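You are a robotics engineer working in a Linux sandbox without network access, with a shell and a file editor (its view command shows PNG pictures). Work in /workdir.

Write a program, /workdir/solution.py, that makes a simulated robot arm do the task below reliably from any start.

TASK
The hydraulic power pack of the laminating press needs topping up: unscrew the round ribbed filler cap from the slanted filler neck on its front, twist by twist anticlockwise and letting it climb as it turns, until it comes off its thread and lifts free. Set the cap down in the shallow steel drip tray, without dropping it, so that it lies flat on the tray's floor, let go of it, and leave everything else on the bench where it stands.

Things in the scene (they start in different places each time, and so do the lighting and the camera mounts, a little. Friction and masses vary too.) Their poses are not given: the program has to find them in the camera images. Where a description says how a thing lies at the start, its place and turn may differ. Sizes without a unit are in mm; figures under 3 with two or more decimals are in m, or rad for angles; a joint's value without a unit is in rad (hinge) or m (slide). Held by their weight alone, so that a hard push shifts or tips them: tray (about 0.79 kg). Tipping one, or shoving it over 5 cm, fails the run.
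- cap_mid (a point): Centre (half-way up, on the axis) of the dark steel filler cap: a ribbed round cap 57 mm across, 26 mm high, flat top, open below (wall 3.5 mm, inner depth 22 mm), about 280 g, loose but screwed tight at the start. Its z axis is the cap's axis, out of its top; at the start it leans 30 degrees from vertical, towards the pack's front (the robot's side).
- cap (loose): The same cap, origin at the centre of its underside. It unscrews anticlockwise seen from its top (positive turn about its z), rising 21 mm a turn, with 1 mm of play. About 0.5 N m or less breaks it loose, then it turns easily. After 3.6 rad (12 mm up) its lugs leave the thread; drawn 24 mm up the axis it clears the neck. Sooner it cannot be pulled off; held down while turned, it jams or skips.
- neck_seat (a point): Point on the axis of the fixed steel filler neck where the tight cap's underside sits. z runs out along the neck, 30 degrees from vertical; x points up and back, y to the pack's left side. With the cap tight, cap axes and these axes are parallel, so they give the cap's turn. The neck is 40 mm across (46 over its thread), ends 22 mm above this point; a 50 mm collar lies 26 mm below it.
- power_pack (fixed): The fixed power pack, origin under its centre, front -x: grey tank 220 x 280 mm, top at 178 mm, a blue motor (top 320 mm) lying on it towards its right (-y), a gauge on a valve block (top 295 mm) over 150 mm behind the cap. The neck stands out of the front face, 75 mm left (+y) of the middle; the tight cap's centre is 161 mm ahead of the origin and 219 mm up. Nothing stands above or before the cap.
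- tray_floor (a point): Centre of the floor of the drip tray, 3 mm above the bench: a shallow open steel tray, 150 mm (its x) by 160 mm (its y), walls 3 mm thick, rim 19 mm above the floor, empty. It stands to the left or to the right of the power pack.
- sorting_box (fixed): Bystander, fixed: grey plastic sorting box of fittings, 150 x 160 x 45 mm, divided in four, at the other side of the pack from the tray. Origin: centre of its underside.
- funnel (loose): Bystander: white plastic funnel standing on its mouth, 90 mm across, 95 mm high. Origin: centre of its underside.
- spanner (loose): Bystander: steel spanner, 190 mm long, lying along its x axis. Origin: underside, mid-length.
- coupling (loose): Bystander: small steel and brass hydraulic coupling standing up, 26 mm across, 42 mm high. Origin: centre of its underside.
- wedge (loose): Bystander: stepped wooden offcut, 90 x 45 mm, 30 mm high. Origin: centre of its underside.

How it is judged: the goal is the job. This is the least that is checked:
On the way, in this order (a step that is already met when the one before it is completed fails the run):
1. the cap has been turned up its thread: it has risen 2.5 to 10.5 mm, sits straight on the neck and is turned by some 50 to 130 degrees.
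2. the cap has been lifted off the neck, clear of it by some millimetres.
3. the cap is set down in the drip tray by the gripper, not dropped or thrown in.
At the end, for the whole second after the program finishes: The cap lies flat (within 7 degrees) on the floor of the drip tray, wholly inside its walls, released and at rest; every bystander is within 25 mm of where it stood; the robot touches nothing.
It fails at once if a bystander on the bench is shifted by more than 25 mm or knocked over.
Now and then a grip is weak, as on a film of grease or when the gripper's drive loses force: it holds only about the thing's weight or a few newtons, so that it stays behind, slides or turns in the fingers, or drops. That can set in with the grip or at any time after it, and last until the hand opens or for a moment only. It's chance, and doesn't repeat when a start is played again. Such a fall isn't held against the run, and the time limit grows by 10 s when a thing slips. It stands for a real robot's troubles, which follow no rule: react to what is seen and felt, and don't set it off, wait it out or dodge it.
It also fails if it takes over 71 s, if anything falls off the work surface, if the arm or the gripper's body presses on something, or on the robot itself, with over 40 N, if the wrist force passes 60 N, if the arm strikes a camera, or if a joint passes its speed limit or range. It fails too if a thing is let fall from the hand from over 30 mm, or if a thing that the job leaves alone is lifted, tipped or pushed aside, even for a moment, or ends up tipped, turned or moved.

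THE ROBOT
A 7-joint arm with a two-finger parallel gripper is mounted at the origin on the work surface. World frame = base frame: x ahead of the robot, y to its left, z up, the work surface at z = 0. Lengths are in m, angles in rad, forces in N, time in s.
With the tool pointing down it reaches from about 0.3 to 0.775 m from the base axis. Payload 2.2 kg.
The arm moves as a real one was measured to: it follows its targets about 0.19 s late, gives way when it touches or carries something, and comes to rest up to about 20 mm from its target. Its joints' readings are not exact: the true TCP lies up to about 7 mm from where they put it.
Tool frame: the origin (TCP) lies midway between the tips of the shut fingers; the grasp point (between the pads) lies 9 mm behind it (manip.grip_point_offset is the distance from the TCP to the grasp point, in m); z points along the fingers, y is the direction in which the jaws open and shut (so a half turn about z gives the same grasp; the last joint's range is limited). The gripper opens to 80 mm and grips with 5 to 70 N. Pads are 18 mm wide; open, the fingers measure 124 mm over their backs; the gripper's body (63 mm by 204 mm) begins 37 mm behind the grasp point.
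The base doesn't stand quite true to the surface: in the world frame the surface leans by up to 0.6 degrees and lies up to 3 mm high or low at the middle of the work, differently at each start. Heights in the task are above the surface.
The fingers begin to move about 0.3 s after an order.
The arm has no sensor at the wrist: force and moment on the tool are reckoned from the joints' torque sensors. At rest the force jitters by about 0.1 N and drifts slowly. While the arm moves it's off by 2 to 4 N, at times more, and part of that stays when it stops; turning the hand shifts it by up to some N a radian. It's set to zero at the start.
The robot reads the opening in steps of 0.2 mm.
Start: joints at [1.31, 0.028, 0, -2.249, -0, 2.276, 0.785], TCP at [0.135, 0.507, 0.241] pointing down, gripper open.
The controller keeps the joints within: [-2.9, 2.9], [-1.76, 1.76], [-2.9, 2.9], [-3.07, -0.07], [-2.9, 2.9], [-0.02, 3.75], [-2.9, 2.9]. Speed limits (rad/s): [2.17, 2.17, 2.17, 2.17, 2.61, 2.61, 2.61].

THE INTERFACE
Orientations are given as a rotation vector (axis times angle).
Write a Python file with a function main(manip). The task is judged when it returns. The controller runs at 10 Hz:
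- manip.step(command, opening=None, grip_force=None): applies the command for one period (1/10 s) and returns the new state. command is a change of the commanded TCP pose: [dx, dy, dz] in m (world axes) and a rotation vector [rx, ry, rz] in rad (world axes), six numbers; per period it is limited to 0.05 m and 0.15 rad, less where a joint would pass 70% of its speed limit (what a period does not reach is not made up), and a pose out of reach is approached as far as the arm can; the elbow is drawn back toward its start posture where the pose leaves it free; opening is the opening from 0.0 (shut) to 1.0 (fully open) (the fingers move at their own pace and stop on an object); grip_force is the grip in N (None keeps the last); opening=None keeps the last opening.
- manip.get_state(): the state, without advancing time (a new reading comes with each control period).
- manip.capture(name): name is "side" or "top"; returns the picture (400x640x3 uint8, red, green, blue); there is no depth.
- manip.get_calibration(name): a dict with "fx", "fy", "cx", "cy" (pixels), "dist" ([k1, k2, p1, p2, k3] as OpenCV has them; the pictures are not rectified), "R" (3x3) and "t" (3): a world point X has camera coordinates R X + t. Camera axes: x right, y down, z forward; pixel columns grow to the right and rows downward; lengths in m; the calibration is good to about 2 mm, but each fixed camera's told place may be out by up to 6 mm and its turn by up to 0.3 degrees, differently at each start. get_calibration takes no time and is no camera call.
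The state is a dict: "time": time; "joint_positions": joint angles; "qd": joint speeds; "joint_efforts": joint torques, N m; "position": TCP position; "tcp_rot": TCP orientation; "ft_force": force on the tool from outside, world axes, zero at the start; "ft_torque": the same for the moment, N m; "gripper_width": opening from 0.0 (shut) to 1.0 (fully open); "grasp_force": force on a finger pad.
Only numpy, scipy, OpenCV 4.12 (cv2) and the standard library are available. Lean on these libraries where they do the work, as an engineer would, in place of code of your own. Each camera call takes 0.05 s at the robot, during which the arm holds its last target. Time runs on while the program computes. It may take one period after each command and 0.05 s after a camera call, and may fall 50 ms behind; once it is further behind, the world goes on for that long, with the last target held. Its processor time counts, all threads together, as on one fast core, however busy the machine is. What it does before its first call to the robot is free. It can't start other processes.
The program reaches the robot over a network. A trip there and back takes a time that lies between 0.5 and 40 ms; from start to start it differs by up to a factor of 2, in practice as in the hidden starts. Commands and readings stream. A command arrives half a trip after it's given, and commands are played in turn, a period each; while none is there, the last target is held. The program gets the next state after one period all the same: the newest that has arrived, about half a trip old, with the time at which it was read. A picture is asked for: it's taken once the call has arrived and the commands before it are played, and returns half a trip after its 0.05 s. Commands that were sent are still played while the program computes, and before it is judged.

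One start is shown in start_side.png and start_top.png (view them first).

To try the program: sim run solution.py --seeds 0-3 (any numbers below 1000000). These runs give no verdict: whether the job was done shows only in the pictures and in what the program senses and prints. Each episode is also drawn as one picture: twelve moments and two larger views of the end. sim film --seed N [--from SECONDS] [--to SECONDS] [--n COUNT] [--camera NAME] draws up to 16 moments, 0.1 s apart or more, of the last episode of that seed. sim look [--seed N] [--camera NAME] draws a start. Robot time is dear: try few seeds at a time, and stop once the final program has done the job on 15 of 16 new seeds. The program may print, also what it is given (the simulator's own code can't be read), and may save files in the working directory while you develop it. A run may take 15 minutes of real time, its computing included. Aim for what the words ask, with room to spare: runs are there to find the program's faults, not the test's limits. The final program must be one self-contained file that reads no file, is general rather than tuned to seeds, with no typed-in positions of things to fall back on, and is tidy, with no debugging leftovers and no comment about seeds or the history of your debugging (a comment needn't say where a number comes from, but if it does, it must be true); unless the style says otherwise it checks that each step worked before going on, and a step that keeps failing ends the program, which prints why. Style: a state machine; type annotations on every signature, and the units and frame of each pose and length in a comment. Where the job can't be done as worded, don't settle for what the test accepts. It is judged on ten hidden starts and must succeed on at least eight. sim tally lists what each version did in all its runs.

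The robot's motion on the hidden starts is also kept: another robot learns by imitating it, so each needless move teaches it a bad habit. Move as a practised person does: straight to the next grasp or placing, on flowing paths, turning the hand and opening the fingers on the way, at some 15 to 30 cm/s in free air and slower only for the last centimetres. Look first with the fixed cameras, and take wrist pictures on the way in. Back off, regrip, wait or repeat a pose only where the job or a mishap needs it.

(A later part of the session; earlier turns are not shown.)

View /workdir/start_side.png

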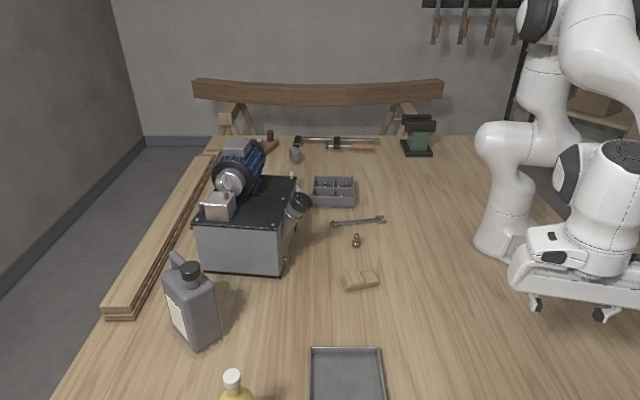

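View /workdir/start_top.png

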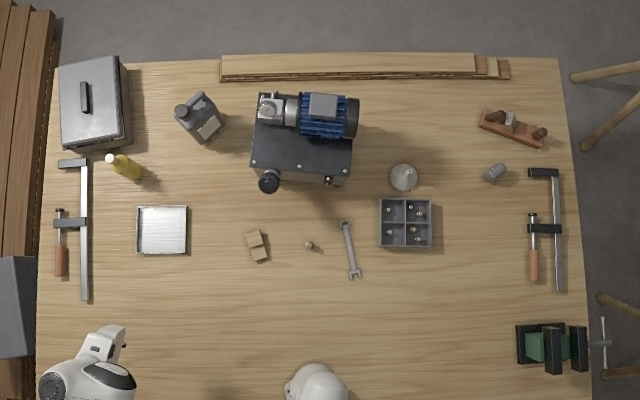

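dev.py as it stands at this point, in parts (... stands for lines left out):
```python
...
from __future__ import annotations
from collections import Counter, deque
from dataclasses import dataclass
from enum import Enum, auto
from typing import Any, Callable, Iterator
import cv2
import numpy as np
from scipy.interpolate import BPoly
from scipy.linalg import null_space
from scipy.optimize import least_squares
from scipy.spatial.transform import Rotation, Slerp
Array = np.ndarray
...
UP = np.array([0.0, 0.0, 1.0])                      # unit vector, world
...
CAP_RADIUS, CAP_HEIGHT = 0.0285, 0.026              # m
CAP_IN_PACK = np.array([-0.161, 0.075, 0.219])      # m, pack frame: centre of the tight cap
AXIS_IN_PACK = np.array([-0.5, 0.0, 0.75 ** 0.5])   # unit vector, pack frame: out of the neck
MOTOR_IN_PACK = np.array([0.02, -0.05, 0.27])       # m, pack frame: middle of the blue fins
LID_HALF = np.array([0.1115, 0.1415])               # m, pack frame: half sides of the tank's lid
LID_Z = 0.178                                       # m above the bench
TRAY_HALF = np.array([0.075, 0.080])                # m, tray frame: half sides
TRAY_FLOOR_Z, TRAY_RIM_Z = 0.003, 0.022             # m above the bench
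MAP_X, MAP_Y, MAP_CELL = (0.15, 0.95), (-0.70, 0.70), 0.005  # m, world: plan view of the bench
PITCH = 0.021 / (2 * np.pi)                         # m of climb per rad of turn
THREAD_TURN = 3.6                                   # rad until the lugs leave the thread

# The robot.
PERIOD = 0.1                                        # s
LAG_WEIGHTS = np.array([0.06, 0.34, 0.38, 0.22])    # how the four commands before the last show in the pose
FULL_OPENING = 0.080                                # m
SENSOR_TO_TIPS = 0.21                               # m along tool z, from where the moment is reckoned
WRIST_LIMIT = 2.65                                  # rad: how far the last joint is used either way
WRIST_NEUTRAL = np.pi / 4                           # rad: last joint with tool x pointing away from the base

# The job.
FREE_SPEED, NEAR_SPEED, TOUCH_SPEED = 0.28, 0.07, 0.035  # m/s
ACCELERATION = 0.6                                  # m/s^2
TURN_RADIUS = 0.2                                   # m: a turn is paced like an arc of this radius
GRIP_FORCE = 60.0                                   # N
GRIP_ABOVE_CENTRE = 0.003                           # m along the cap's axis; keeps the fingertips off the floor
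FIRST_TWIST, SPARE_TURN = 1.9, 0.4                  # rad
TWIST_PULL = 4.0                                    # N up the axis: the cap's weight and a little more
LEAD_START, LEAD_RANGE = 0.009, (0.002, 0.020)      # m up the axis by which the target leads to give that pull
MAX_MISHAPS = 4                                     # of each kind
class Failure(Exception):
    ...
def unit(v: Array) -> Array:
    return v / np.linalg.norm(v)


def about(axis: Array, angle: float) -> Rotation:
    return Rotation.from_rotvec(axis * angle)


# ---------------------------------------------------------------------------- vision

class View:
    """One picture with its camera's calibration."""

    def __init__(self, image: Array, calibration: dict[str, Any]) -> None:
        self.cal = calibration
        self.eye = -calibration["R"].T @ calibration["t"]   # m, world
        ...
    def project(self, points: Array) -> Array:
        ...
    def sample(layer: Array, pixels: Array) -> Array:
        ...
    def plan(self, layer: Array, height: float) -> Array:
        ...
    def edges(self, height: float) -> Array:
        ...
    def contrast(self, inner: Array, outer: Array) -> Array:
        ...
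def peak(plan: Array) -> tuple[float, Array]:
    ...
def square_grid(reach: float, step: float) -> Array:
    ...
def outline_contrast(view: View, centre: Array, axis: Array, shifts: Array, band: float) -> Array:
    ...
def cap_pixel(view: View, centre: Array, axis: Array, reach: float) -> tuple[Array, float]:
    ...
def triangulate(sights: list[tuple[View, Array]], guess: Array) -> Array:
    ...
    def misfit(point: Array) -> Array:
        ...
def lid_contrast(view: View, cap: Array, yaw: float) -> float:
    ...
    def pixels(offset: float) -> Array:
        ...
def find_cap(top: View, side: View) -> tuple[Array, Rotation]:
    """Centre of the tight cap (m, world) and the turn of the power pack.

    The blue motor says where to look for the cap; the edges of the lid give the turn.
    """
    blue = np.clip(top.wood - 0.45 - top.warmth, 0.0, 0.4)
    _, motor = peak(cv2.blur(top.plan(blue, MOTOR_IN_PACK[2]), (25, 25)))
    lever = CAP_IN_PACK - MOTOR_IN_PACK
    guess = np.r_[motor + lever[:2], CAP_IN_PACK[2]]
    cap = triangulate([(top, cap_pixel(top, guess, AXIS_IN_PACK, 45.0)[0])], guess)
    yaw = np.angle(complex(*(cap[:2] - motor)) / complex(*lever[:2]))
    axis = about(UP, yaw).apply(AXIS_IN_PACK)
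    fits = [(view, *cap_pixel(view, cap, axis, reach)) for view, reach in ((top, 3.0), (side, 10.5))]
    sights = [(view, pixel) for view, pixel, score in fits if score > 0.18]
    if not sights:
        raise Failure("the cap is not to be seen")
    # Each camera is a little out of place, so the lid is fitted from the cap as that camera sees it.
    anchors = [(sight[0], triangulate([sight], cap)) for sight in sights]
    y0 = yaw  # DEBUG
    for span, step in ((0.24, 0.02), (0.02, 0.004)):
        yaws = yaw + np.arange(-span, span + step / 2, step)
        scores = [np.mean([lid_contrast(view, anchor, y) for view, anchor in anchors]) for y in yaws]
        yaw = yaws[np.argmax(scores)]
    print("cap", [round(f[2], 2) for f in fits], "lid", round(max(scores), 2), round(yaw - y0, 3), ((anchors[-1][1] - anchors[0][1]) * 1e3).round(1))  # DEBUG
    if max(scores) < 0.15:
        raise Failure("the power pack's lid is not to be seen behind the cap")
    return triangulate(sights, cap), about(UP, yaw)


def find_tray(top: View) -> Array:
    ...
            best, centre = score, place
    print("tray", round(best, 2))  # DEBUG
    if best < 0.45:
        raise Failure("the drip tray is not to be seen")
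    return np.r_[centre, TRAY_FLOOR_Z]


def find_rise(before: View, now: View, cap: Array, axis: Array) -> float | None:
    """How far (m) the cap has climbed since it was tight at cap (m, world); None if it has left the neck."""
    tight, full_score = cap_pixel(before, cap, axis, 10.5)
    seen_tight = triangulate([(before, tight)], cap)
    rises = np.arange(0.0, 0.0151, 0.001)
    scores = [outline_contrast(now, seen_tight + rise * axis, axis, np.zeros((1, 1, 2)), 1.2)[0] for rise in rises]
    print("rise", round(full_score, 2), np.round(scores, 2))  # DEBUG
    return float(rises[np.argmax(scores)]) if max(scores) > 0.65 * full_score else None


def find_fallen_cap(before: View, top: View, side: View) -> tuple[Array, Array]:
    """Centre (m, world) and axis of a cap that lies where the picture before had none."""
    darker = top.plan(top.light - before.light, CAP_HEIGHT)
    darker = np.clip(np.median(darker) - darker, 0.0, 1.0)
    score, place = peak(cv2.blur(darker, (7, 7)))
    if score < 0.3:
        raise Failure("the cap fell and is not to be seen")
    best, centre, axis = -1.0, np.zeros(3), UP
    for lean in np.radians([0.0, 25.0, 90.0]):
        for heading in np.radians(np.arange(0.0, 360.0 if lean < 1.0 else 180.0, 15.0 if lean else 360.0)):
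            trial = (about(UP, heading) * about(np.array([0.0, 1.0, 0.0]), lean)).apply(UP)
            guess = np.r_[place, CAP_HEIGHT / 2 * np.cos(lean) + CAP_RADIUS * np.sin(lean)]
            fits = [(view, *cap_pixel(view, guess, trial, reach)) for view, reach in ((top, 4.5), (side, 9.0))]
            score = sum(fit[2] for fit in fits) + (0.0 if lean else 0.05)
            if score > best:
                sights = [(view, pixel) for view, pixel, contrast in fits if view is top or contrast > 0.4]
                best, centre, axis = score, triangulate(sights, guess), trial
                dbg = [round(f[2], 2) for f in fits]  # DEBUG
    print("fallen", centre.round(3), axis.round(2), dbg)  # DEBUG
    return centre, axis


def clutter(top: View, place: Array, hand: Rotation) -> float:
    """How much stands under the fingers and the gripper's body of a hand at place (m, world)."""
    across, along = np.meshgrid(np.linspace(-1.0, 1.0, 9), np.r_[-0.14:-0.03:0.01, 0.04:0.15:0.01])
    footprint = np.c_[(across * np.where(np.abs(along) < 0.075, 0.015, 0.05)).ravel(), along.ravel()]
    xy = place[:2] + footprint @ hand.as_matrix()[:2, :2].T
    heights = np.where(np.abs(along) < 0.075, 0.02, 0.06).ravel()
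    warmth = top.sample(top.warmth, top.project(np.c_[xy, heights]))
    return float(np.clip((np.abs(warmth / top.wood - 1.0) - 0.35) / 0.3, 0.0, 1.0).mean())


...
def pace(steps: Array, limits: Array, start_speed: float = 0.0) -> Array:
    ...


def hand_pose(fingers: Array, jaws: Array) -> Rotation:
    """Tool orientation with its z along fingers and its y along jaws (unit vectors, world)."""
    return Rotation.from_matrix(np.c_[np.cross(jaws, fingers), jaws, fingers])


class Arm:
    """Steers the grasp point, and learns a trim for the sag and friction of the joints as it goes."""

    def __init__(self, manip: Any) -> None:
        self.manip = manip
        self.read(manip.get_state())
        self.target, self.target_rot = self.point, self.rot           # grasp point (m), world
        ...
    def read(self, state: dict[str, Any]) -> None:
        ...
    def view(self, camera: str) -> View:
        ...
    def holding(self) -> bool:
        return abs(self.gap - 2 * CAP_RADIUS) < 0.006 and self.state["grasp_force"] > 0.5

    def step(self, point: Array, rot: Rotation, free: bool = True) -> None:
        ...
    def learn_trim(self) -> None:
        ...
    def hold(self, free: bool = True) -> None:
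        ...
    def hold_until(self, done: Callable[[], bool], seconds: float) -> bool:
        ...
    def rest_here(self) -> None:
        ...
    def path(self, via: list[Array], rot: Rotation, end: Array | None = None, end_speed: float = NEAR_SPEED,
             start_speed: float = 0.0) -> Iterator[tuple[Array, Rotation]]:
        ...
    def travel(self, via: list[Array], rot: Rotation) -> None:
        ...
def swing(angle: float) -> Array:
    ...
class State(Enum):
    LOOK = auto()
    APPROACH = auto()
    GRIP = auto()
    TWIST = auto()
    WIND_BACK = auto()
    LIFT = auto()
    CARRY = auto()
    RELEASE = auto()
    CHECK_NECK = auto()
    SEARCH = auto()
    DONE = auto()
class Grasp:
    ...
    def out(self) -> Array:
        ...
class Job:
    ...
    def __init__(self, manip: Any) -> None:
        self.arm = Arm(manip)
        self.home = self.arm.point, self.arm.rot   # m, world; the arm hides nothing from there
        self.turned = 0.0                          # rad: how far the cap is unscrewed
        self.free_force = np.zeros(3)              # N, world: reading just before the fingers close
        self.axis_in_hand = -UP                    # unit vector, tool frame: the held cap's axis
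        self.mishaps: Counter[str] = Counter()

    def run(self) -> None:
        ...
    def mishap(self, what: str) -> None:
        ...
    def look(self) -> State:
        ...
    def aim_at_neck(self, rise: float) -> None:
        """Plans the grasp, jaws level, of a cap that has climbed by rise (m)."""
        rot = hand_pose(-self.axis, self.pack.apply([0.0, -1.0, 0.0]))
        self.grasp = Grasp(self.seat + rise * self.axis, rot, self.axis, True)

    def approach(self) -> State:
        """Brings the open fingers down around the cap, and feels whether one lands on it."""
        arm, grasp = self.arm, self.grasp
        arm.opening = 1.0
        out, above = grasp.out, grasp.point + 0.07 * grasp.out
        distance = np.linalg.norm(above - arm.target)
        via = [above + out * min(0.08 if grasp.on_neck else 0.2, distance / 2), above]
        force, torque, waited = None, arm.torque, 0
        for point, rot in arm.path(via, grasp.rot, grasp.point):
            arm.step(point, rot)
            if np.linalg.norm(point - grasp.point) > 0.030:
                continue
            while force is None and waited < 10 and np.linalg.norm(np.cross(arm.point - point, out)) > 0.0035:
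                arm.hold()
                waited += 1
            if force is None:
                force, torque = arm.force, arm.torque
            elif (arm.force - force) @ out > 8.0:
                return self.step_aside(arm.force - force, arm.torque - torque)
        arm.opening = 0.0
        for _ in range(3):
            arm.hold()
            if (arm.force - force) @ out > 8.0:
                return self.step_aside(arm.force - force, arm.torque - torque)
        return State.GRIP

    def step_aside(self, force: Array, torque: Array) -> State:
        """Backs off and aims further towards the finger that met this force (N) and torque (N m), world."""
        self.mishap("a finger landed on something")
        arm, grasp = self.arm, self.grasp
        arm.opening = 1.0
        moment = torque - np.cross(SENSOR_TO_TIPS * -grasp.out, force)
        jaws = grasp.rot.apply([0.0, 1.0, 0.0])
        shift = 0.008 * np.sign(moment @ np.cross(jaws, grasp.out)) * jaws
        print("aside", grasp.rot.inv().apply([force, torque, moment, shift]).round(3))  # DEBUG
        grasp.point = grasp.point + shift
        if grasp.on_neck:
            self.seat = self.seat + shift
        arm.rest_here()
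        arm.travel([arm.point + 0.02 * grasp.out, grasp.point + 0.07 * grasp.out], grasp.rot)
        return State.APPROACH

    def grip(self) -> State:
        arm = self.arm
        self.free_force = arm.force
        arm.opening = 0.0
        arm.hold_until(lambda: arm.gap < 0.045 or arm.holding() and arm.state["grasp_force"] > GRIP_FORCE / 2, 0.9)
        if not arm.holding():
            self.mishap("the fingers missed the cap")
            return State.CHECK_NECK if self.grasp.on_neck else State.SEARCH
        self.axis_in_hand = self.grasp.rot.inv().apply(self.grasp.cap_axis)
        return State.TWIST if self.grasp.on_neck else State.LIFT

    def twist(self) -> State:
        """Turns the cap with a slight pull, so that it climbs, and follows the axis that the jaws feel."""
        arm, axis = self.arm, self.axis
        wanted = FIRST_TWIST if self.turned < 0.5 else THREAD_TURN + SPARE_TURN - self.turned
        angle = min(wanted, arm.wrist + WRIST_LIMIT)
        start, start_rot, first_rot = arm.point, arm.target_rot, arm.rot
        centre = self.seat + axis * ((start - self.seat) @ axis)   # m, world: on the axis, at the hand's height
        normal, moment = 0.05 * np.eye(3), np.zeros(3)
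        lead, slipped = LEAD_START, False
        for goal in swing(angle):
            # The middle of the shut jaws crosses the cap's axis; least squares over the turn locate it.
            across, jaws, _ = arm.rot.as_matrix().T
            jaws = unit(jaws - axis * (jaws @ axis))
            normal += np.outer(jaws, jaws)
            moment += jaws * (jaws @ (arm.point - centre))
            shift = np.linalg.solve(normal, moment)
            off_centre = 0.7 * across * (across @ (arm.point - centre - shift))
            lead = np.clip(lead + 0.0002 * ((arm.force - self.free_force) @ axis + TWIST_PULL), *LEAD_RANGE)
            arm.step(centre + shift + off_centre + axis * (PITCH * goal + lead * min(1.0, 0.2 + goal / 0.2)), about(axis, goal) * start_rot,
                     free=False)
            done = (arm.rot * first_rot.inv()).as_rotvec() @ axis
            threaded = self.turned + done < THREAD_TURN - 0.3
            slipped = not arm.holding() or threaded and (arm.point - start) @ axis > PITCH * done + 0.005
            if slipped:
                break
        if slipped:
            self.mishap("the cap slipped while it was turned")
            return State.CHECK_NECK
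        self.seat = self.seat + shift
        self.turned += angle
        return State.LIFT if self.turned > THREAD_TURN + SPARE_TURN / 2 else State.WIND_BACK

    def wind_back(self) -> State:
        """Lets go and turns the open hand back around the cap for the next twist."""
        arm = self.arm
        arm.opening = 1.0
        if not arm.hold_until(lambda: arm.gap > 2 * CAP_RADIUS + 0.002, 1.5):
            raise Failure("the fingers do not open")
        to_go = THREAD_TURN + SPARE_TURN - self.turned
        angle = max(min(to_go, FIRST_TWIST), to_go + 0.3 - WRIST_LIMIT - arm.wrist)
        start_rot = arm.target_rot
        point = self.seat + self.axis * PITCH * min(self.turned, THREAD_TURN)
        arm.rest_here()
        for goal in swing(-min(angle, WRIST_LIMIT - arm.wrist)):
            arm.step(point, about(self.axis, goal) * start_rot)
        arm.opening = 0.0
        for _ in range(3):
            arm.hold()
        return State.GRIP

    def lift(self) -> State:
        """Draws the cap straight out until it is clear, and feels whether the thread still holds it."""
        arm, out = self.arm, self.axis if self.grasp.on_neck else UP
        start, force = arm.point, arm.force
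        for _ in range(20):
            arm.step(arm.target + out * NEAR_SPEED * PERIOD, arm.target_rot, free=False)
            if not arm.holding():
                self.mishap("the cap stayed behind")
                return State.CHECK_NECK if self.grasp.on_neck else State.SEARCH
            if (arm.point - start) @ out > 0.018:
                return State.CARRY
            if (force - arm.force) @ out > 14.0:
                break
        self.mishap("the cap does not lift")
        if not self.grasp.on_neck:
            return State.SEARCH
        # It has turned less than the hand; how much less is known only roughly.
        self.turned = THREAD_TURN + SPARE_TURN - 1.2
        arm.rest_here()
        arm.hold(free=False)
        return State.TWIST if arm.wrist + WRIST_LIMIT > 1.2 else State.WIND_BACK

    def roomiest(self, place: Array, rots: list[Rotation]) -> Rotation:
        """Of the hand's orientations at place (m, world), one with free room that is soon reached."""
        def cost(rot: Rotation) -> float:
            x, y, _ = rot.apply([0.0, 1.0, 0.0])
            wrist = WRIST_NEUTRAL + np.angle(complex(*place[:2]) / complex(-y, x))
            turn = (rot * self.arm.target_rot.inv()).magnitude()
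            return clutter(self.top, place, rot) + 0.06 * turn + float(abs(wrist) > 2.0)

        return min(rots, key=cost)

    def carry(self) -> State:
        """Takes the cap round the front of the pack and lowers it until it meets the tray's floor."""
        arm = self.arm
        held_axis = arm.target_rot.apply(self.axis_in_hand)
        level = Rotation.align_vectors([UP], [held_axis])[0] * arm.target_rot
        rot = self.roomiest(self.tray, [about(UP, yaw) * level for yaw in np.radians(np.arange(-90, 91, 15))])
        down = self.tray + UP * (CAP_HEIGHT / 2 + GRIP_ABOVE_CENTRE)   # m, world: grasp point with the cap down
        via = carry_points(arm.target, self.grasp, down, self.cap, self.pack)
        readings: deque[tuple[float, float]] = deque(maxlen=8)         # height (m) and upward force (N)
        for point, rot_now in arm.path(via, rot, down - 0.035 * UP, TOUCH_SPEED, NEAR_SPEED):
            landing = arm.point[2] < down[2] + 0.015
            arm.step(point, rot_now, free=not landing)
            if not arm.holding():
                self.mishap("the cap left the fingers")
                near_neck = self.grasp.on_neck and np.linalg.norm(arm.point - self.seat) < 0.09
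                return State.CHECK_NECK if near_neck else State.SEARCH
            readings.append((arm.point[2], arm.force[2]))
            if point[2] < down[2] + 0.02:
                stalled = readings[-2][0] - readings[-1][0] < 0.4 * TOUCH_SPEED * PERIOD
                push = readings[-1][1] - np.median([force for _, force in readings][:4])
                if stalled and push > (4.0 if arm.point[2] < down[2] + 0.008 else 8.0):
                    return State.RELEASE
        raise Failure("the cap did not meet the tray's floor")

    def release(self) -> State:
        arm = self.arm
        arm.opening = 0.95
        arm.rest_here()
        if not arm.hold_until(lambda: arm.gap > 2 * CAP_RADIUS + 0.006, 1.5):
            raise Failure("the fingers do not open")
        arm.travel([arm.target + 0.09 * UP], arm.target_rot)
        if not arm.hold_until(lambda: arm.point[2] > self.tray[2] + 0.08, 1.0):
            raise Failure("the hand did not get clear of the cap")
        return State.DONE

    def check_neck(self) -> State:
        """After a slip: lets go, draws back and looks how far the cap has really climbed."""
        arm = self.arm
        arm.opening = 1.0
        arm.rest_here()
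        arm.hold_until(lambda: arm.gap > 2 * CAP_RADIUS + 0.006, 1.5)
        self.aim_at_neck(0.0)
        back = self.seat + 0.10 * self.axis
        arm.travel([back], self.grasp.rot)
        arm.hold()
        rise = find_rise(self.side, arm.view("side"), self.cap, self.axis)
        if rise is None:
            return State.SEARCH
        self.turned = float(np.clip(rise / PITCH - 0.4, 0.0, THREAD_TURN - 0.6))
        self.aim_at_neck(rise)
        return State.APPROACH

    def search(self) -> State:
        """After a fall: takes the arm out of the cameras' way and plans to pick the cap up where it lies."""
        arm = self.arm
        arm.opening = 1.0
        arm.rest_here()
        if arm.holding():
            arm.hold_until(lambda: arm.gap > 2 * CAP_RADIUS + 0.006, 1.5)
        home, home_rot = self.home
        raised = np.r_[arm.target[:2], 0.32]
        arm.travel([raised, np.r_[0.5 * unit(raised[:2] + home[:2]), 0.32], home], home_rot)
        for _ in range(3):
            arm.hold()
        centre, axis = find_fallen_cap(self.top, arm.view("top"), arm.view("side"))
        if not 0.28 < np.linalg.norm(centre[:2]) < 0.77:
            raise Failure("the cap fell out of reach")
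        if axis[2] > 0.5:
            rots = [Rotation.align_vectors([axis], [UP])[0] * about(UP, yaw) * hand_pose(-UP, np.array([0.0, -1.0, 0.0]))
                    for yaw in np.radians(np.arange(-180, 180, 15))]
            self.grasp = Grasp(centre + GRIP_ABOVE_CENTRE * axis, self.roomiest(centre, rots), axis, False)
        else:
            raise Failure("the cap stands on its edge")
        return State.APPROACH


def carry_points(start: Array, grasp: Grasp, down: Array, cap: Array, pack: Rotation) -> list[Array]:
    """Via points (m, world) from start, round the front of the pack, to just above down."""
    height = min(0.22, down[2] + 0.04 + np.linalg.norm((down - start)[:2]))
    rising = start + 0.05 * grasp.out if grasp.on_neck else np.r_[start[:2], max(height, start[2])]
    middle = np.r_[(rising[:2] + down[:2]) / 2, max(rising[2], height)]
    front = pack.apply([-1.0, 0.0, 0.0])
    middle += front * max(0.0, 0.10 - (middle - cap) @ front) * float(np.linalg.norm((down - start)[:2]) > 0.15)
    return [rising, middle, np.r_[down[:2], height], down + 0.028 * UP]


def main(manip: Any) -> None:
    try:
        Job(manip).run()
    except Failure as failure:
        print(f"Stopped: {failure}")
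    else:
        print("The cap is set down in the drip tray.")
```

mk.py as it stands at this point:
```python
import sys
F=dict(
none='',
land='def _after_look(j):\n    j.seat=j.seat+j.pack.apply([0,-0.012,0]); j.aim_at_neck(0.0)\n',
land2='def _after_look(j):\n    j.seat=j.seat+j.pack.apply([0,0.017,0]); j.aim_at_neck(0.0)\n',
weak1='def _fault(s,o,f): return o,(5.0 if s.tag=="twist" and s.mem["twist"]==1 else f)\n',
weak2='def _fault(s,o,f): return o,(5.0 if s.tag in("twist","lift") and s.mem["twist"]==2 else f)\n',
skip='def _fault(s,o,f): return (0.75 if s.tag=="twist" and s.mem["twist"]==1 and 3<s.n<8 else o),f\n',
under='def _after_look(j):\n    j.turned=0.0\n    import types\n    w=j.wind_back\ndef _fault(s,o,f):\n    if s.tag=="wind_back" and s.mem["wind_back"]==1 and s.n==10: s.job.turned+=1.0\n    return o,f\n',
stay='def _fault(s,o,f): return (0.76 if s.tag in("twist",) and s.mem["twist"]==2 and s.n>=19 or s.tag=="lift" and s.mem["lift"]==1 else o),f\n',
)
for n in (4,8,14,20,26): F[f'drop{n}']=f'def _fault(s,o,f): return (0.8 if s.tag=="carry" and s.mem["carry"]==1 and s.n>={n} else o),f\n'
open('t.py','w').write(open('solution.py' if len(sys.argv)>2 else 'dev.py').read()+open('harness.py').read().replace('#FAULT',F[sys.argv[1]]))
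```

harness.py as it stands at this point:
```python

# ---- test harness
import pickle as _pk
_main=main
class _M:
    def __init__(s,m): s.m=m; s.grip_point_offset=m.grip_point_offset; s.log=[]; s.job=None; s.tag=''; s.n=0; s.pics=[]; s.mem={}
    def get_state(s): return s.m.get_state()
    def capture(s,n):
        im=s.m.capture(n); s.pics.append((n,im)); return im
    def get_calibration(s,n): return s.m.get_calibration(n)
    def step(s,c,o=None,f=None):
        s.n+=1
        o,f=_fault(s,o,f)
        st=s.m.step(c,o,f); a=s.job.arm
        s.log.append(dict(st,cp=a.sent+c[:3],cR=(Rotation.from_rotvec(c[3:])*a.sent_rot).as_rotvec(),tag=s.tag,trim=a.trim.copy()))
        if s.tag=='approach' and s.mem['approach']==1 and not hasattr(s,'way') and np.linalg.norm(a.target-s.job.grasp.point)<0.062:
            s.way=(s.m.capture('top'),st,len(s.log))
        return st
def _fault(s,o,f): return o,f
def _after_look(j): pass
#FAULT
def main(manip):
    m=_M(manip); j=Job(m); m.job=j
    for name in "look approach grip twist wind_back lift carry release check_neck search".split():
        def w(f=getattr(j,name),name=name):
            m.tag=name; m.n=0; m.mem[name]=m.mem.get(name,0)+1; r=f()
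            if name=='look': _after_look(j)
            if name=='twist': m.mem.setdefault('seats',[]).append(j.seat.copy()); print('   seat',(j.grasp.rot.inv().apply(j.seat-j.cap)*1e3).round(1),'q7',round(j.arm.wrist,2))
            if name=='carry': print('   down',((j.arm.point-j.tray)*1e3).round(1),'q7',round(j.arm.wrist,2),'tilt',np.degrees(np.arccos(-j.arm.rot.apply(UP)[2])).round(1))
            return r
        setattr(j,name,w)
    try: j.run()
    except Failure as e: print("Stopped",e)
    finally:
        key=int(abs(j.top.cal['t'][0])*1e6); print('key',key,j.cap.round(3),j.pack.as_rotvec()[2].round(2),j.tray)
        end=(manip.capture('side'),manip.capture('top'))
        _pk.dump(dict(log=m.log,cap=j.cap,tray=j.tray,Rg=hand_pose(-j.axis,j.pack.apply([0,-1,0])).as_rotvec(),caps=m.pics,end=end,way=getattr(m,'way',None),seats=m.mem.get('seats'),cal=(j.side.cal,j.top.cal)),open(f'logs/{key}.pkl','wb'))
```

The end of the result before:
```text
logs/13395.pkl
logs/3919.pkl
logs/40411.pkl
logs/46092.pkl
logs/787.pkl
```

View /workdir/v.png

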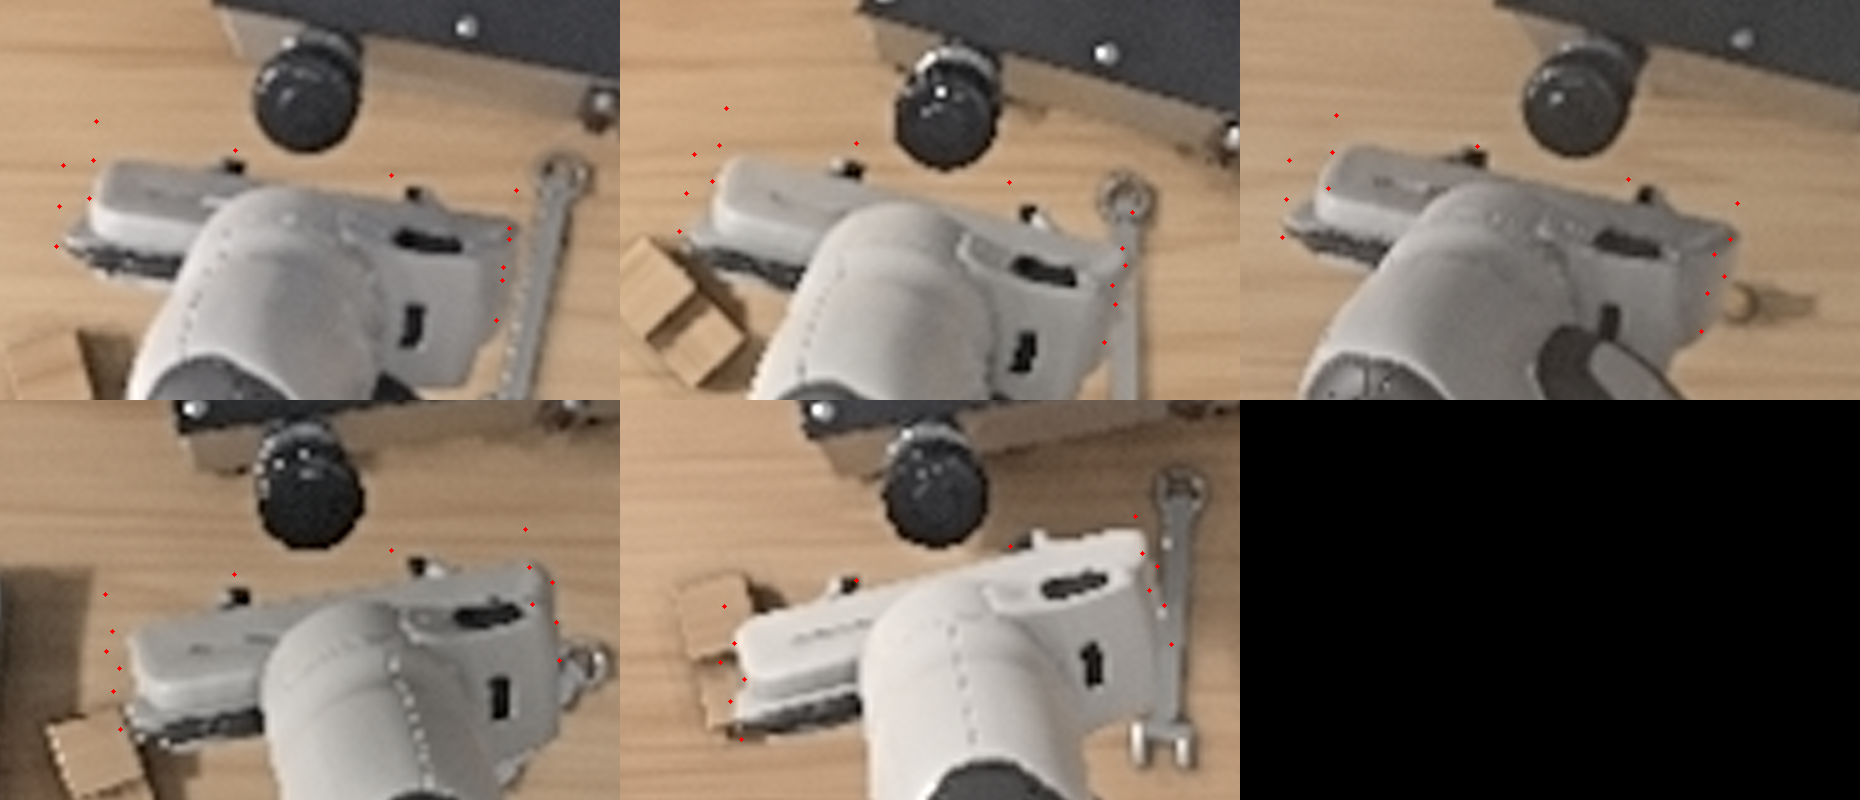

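```bash
cd /workdir; cat > way2.py <<'E'
from dev import *
import pickle,glob
np.set_printoptions(precision=1,suppress=True,linewidth=200)
def find_fingers(top,tcp,rot):
    across,jaws,_=rot.as_matrix().T
    sh=square_grid(0.015,0.00075)
    forward=unit(np.cross(UP,jaws))
    shifts=sh[...,:1]*forward+sh[...,1:]*jaws
    sc=[]
    for side in(-1,1):
        pad=tcp+0.0085*across+side*0.044*jaws
        def light(o): return top.sample(top.light,top.project(pad+shifts+np.array([a*forward+side*b*jaws for a,b in o]))).mean(1)
        inner=light([(-.003,-.002),(-.003,.002)])
        ahead=light([(.003,-.002),(.003,.002)]); inw=light([(-.003,-.008)]); outw=light([(-.003,.008)])
        sc.append(np.tanh((ahead-inner)/.8)+.5*np.tanh((inw-inner)/.8)+.5*np.tanh((outw-inner)/.8))
    sc=np.array(sc)/2;k=sc.sum(0).argmax()
    return shifts[k,0],sc[:,k]
for f in sorted(glob.glob('logs/*.pkl')):
    d=pickle.load(open(f,'rb'));L=d['log']
    out=[]
    for name in ('twist',):
        idx=[i for i,l in enumerate(L) if l['tag']=='twist']
        for seg in np.split(idx,np.where(np.diff(idx)>1)[0]+1):
            g=np.array([L[i]['gripper_width']*80 for i in seg]);R0=Rotation.from_rotvec(L[seg[0]-1]['tcp_rot']);ax=-Rotation.from_rotvec(d['Rg']).apply(UP)
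            ex=[(L[i]['position']-L[seg[0]-1]['position'])@ax-PITCH*((Rotation.from_rotvec(L[i]['tcp_rot'])*R0.inv()).as_rotvec()@ax) for i in seg]
            out.append(np.array([abs(np.diff(g)).sum(),max(ex[:17])*1e3,min(ex)*1e3]))
    if not d.get('way'): print(f,*out);continue
    im,st,n=d['way'];v=View(im,d['cal'][1])
    p=(L[n-1]['position']*.7+L[n]['position']*.3);R=Rotation.from_rotvec(L[n]['tcp_rot']);G=Rotation.from_rotvec(d['Rg']);ax=-G.apply(UP)
    e,sc=find_fingers(v,p,R)
    v0=View(d['caps'][0][1],d['cal'][1]);ct=triangulate([(v0,cap_pixel(v0,d['cap'],ax,6.)[0])],np.r_[d['cap'][:2],.219])
    print(f,*out,'pred',G.inv().apply(ct-e-d['cap'])*1e3,'touch',[G.inv().apply(s-d['cap'])[:2]*1e3 for s in d['seats']][:2],sc*10)
E
python3 way2.py
```

```text
logs/12952.pkl [ 0.   0.1 -0.4] [0.  1.7 0. ]
logs/13395.pkl [ 0.   0.  -0.6] [0.  1.4 0. ] pred [ 6.7 -6.   3.7] touch [array([ 3.3, -7.6]), array([ 3.4, -6.6])] [9.5 8.5]
logs/19315.pkl [ 0.   0.1 -0.7] [0.  1.5 0. ]
logs/32366.pkl [ 0.   0.  -0.2] [ 0.   2.4 -0. ]
logs/32743.pkl [ 0.   0.  -0.8] [ 0.   1.3 -0.1]
logs/3299.pkl [ 0.   0.2 -0.3] [ 0.2  2.3 -0. ]
logs/3919.pkl [ 0.   0.1 -0.4] [0.  1.8 0. ] pred [ 4.7 -5.5  2.7] touch [array([-1.1, -7.6]), array([-2.3, -8.2])] [9.5 8.6]
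logs/40411.pkl [ 0.   0.1 -0.5] [0.  0.9 0. ] pred [ 6.1 -4.9  3. ] touch [array([ 2.3, -6.3]), array([ 1.6, -7.1])] [8.9 8.4]
logs/46092.pkl [ 0.6  0.3 -0.3] [0.  2.1 0. ] pred [10.  -6.4  6.3] touch [array([ 7.9, -6.5]), array([ 6.5, -5.3])] [9.5 8.9]
logs/787.pkl [ 0.   0.  -0.3] [ 1.4  1.4 -0. ] [ 0.  -0.1 -1.3] pred [3.6 2.1 0.3] touch [array([2.1, 0.2]), array([1.5, 1.5])] [9.1 6.5]
logs/8510.pkl [ 0.   0.1 -0.7] [0.  1.6 0. ]
logs/8564.pkl [ 0.   0.1 -0.4] [0.  1.8 0. ]
```

```bash
cd /workdir; python3 - <<'E'
s=open('dev.py').read()
def rep(a,b):
    global s
    assert s.count(a)==1,a
    s=s.replace(a,b)
def between(a,b,new):
    global s
    i=s.index(a);j=s.index(b,i);s=s[:i]+new+s[j:]
rep("WRIST_LIMIT = 2.65","PAD_CORNER = np.array([0.0045, 0.044, 0.0])         # m, tool frame: front edge of an open fingertip, as seen\nWRIST_LIMIT = 2.65")
rep('''# ---------------------------------------------------------------------------- vision
''','''def wrap(angle: float) -> float:
    return (angle + np.pi) % (2 * np.pi) - np.pi


def bearing(v: Array) -> float:
    """Direction (rad, from world x) of a world vector seen from above."""
    return float(np.arctan2(v[1], v[0]))


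# ---------------------------------------------------------------------------- vision
''')
rep("yaw = np.angle(complex(*(cap[:2] - motor)) / complex(*lever[:2]))","yaw = wrap(bearing(cap[:2] - motor) - bearing(lever))")
rep('''def find_rise(''','''def find_fingertips(top: View, tcp: Array, rot: Rotation) -> Array | None:
    """Level shift (m, world) from where the joints put the open fingertips to where they are seen.

    tcp (m, world) and rot are the hand's pose by the joints. None if the black tips do not show.
    """
    jaws = rot.apply([0.0, 1.0, 0.0])
    basis = np.array([unit(np.cross(UP, jaws)), jaws])   # rows: ahead of the hand, along the jaws
    shifts = square_grid(0.015, 0.00075) @ basis
    # Spots (m, along the basis): two on the tip, then two ahead of it and one on each side.
    spots = np.array([[-3, -2], [-3, 2], [3, -2], [3, 2], [-3, -8], [-3, 8]]) * 0.001 @ basis
    scores = np.zeros(len(shifts))
    for side in (-1.0, 1.0):
        light = top.sample(top.light, top.project(tcp + rot.apply(PAD_CORNER * [1.0, side, 1.0]) + shifts + spots))
        scores += np.tanh((light[:, 2:] - light[:, :2].mean(axis=1, keepdims=True)) / 0.8).mean(axis=1) / 2
    print("tips", round(scores.max(), 2), (shifts[scores.argmax(), 0] * 1e3).round(1))  # DEBUG
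    return shifts[scores.argmax(), 0] if scores.max() > 0.55 else None


def find_rise(''')
between("def find_fallen_cap","def clutter",'''def find_fallen_cap(before: View, top: View, side: View, neck: Array) -> tuple[Array, Array]:
    """Centre (m, world) and axis of a cap that lies where the picture before had none.

    neck (m, world) is where the cap sat; the hole it leaves there is ignored.
    """
    change = np.clip(before.light - top.light, 0.0, 0.8) + np.clip(before.warmth - top.warmth, 0.0, 0.4)
    cv2.circle(change, tuple(int(c) for c in top.project(neck)), 13, 0.0, cv2.FILLED)
    plan = cv2.blur(top.plan(change, CAP_HEIGHT), (9, 9))
    plan[:round((0.23 - MAP_X[0]) / MAP_CELL)] = 0.0      # the parked arm shows there
    score, place = peak(plan)
    if score < 0.25:
        raise Failure("the cap fell and is not to be seen")
    poses = [(0.0, 0.0)] + [(lean, heading) for lean in (20.0, 40.0, 60.0) for heading in range(0, 360, 20)]
    poses += [(90.0, heading) for heading in range(0, 180, 15)]
    best, sights, guess, axis = -np.inf, [], np.zeros(3), UP
    for lean, heading in np.radians(poses):
        trial = np.array([np.sin(lean) * np.cos(heading), np.sin(lean) * np.sin(heading), np.cos(lean)])
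        centre = np.r_[place, CAP_HEIGHT / 2 * np.cos(lean) + CAP_RADIUS * np.sin(lean)]
        fits = [(view, *cap_pixel(view, centre, trial, reach)) for view, reach in ((top, 4.5), (side, 9.0))]
        score = sum(fit[2] for fit in fits) + (0.0 if lean else 0.05)
        if score > best:
            best, guess, axis = score, centre, trial
            sights = [(view, pixel) for view, pixel, contrast in fits if view is top or contrast > 0.4]
            dbg = [round(f[2], 2) for f in fits]  # DEBUG
    print("fallen", triangulate(sights, guess).round(3), axis.round(2), dbg, round(plan.max(), 2))  # DEBUG
    return triangulate(sights, guess), axis


''')
rep(''' < 0.006 and self.state["grasp_force"] > 0.5
''',''' < 0.006

    def squeezing(self) -> bool:
        return self.state["grasp_force"] > GRIP_FORCE / 2

    def wrist_after(self, point: Array, rot: Rotation) -> float:
        """Rough angle (rad) of the last joint after the shortest turn to rot at point (m, world)."""
        heading = bearing(self.target_rot.apply([0.0, 1.0, 0.0])) + np.pi / 2
        now = self.wrist + wrap(WRIST_NEUTRAL + bearing(self.target) - heading - self.wrist)
        return now + bearing(point) - bearing(self.target) - (rot * self.target_rot.inv()).as_rotvec()[2]

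    def soonest(self, point: Array, rots: list[Rotation], cost: Callable[[Rotation], float] | None = None
                ) -> Rotation:
        """Of the orientations at point (m, world), the cheapest that the wrist reaches with little turning."""
        return min(rots, key=lambda rot: 0.06 * (rot * self.target_rot.inv()).magnitude()
                   + max(0.0, abs(self.wrist_after(point, rot)) - 2.0) * 5.0 + (cost(rot) if cost else 0.0))

    def let_go(self, opening: float = 1.0) -> None:
        """Opens the fingers and waits until they are off the cap."""
        self.opening = opening
        if not self.hold_until(lambda: self.gap > 2 * CAP_RADIUS + 0.002, 2.0):
            raise Failure("the fingers do not open")
''')
rep('''class Arm:''','''def both_ways(rot: Rotation) -> list[Rotation]:
    """The two tool orientations that give the same grasp."""
    return [rot, rot * about(UP, np.pi)]


class Arm:''')
rep('''        self.grasp = Grasp(self.seat + rise * self.axis, rot, self.axis, True)
''','''        self.grasp = Grasp(self.seat + rise * self.axis, self.arm.soonest(self.seat, both_ways(rot)), self.axis, True)
''')
between("        force, torque, waited = None","        arm.opening = 0.0\n",'''        goal, correction = grasp.point, np.zeros(3)
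        force, torque, waited = None, arm.torque, 0
        for point, rot in arm.path(via, grasp.rot, goal):
            to_go = np.linalg.norm(point - goal)
            correction += 0.6 * (grasp.point - goal - correction)
            arm.step(point + correction, rot)
            if to_go < 0.075 and not self.lined_up:
                self.line_up()
            if to_go > 0.030:
                continue
            while force is None and waited < 10 and np.linalg.norm(np.cross(arm.point - grasp.point, out)) > 0.004:
                arm.hold()
                waited += 1
            if force is None:
                force, torque = arm.force, arm.torque
            elif (arm.force - force) @ out > 8.0:
                return self.step_aside(arm.force - force, arm.torque - torque)
''')
rep('''    def step_aside(''','''    def line_up(self) -> None:
        """Sees fingertips and cap in one picture, which cancels the errors of camera and joints."""
        arm = self.arm
        self.lined_up = True
        before = arm.state["position"]
        top = arm.view("top")
        shift = find_fingertips(top, (before + arm.manip.get_state()["position"]) / 2, arm.rot)
        if shift is not None:
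            cap = triangulate([(top, cap_pixel(top, self.cap, self.axis, 6.0)[0])], self.cap)
            self.seat = self.grasp.point = cap - shift + GRIP_ABOVE_CENTRE * self.axis

    def step_aside(''')
rep("        self.turned = 0.0    ","        self.lined_up = False\n        self.turned = 0.0    ")
between("        arm.hold_until(lambda: arm.gap < 0.045","        self.axis_in_hand = self.grasp",'''        arm.hold_until(lambda: arm.gap < 0.045 or arm.squeezing(), 0.9)
        if not arm.holding():
            self.mishap("the fingers missed the cap")
            return State.CHECK_NECK if self.grasp.on_neck else State.SEARCH
        if not arm.squeezing():
            self.mishap("the grip is weak")
            arm.let_go()
            return State.GRIP
''')
rep("        lead, slipped = LEAD_START, False\n","        lead, gaps = LEAD_START, []\n")
between("            threaded = self.turned","        self.seat = self.seat + shift\n        self.turned",'''            threaded = self.turned + done < THREAD_TURN - 0.3
            outran_thread = threaded and (arm.point - start) @ axis > PITCH * done + 0.005
            gaps.append(arm.gap)
            ribs_pass = np.abs(np.diff(gaps[2:])).sum() > 0.0025
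            if outran_thread or ribs_pass or not (arm.holding() and arm.squeezing()):
                print("slip", outran_thread, ribs_pass, arm.gap, arm.state["grasp_force"], done)  # DEBUG
                self.mishap("the cap slipped while it was turned")
                return State.CHECK_NECK
''')
rep('''        arm.opening = 1.0
        if not arm.hold_until(lambda: arm.gap > 2 * CAP_RADIUS + 0.002, 1.5):
            raise Failure("the fingers do not open")
        to_go''','''        arm.let_go()
        to_go''')
rep("        arm.rest_here()\n        for goal in swing(-min","        for goal in swing(-min")
rep("SPARE_TURN - 1.2","SPARE_TURN - 1.5")
rep("WRIST_LIMIT > 1.2 else","WRIST_LIMIT > 1.4 else")
between("        def cost(rot","    def carry(",'''        return self.arm.soonest(place, rots, lambda rot: clutter(self.top, place, rot))

''')
rep("np.arange(-90, 91, 15))])","np.arange(-180, 180, 15))])")
rep("landing = arm.point[2] < down[2] + 0.015","landing = arm.point[2] < down[2] + 0.018")
rep("self.seat) < 0.09","self.seat) < 0.12")
rep('''        arm.opening = 0.95
        arm.rest_here()
        if not arm.hold_until(lambda: arm.gap > 2 * CAP_RADIUS + 0.006, 1.5):
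            raise Failure("the fingers do not open")
''','''        arm.rest_here()
        arm.let_go(0.95)
''')
between('''        arm.opening = 1.0
        arm.rest_here()
        arm.hold_until(lambda: arm.gap > 2 * CAP_RADIUS + 0.006, 1.5)
        self.aim''',"        rise = find_rise",'''        arm.rest_here()
        arm.let_go()
        self.aim_at_neck(0.0)
        arm.travel([self.seat + 0.10 * self.axis], self.grasp.rot)
        arm.hold()
''')
between('''    def search(self)''',"def carry_points",'''    def search(self) -> State:
        """After a fall: takes the arm out of the cameras' way and looks where the cap lies."""
        arm = self.arm
        arm.opening = 1.0
        if arm.point[2] < 0.06:
            arm.rest_here()
            arm.let_go()
        home, home_rot = self.home
        raised = np.r_[arm.target[:2], 0.32]
        via = [raised, raised, np.r_[0.5 * unit(raised[:2] + home[:2]), 0.32], home]
        arm.travel(via, arm.soonest(home, both_ways(home_rot)))
        for _ in range(3):
            arm.hold()
        self.aim_at_fallen(*find_fallen_cap(self.top, arm.view("top"), arm.view("side"), self.cap))
        return State.APPROACH

    def aim_at_fallen(self, centre: Array, axis: Array) -> None:
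        """Plans the grasp of a cap that lies with this centre (m, world, as seen) and axis."""
        in_pack = self.pack.inv().apply(centre - self.cap) + CAP_IN_PACK
        beyond_tank = np.abs(in_pack[:2]) - LID_HALF
        if not 0.28 < np.linalg.norm(centre[:2]) < 0.77 or beyond_tank.max() < 0.0:
            raise Failure("the cap fell out of reach")
        lean = np.arccos(axis[2])
        if lean > 0.1:
            # The hand leans with the cap, part of the way; the rest is taken out when it is set down.
            if lean > 1.5 and axis[:2] @ centre[:2] > 0.0:
                axis = -axis
            jaws = unit(np.cross(UP, axis))
            axis = about(jaws, min(lean, 1.2)).apply(UP)
            rots = both_ways(hand_pose(-about(jaws, min(lean, 0.7)).apply(UP), jaws))
        elif in_pack[0] < 0.0 and beyond_tank[0] < 0.13 and beyond_tank[1] < 0.02:
            # Close before the tank the hand leans like the neck, to keep clear of both.
            rots = both_ways(hand_pose(-self.axis, self.pack.apply([0.0, -1.0, 0.0])))
        else:
            rots = [about(UP, yaw) * self.home[1] for yaw in np.radians(np.arange(-180, 180, 15))]
        felt = self.seat - self.cap - GRIP_ABOVE_CENTRE * self.axis   # m, world: joints' reading less cameras'
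        point = centre + felt * [1.0, 1.0, 0.0] + GRIP_ABOVE_CENTRE * UP
        self.grasp = Grasp(point, self.roomiest(centre, rots), axis, False)


''')
open('dev.py','w').write(s)
s=open('harness.py').read()
i=s.index("        if s.tag=='approach' and");j=s.index("        return st\n",i);s=s[:i]+s[j:]
s=s.replace("            if name=='twist':","            if name=='approach': print('   aim',(j.grasp.rot.inv().apply(j.seat-j.cap)*1e3).round(1))\n            if name=='twist':")
open('harness.py','w').write(s)
E
cat > tf.py <<'E'
from dev import *
import pickle,sys,time
for k in sys.argv[1:]:
    d=pickle.load(open(f'logs/{k}.pkl','rb'));c=d['caps'];sc,tc=d['cal']
    tops=[i for n,i in c if n=='top'];sides=[i for n,i in c if n=='side'];t=time.time()
    top,side=View(tops[-1],tc),View(sides[-1],sc)
    p,a=find_fallen_cap(View(tops[0],tc),top,side,d['cap']);print(time.time()-t,d['tray'])
    r=[]
    for v,im in((top,tops[-1]),(side,sides[-1])):
        im=cv2.resize(np.pad(im,((40,40),(40,40),(0,0))),None,fx=8,fy=8,interpolation=cv2.INTER_CUBIC);px=cap_pixel(v,p,a,6.)[0]
        t=np.linspace(0,6.28,40);ring=CAP_RADIUS*np.c_[np.cos(t),np.sin(t)]@null_space(a[None]).T
        for q in v.project(p+np.r_[ring+a*.013,ring-a*.013])-v.project(p)+px: cv2.circle(im,tuple(((q+40.5)*8).astype(int)),1,(0,255,0),-1)
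        u,w=((px+40)*8).astype(int);r.append(im[w-200:w+200,u-200:u+200])
    globals().setdefault('T',[]).append(np.vstack(r))
cv2.imwrite('v.png',np.hstack(T)[...,::-1])
E
python3 tf.py 3919 40411
```

View /workdir/v.png

```text
fallen [0.381 0.355 0.028] [-0.32 -0.56  0.77] [0.61, 0.55] 0.59
0.4780910015106201 [0.38  0.43  0.003]
fallen [0.44  0.337 0.013] [0. 0. 1.] [0.46, 0.65] 0.77
0.2410297393798828 [0.52  0.49  0.003]
```

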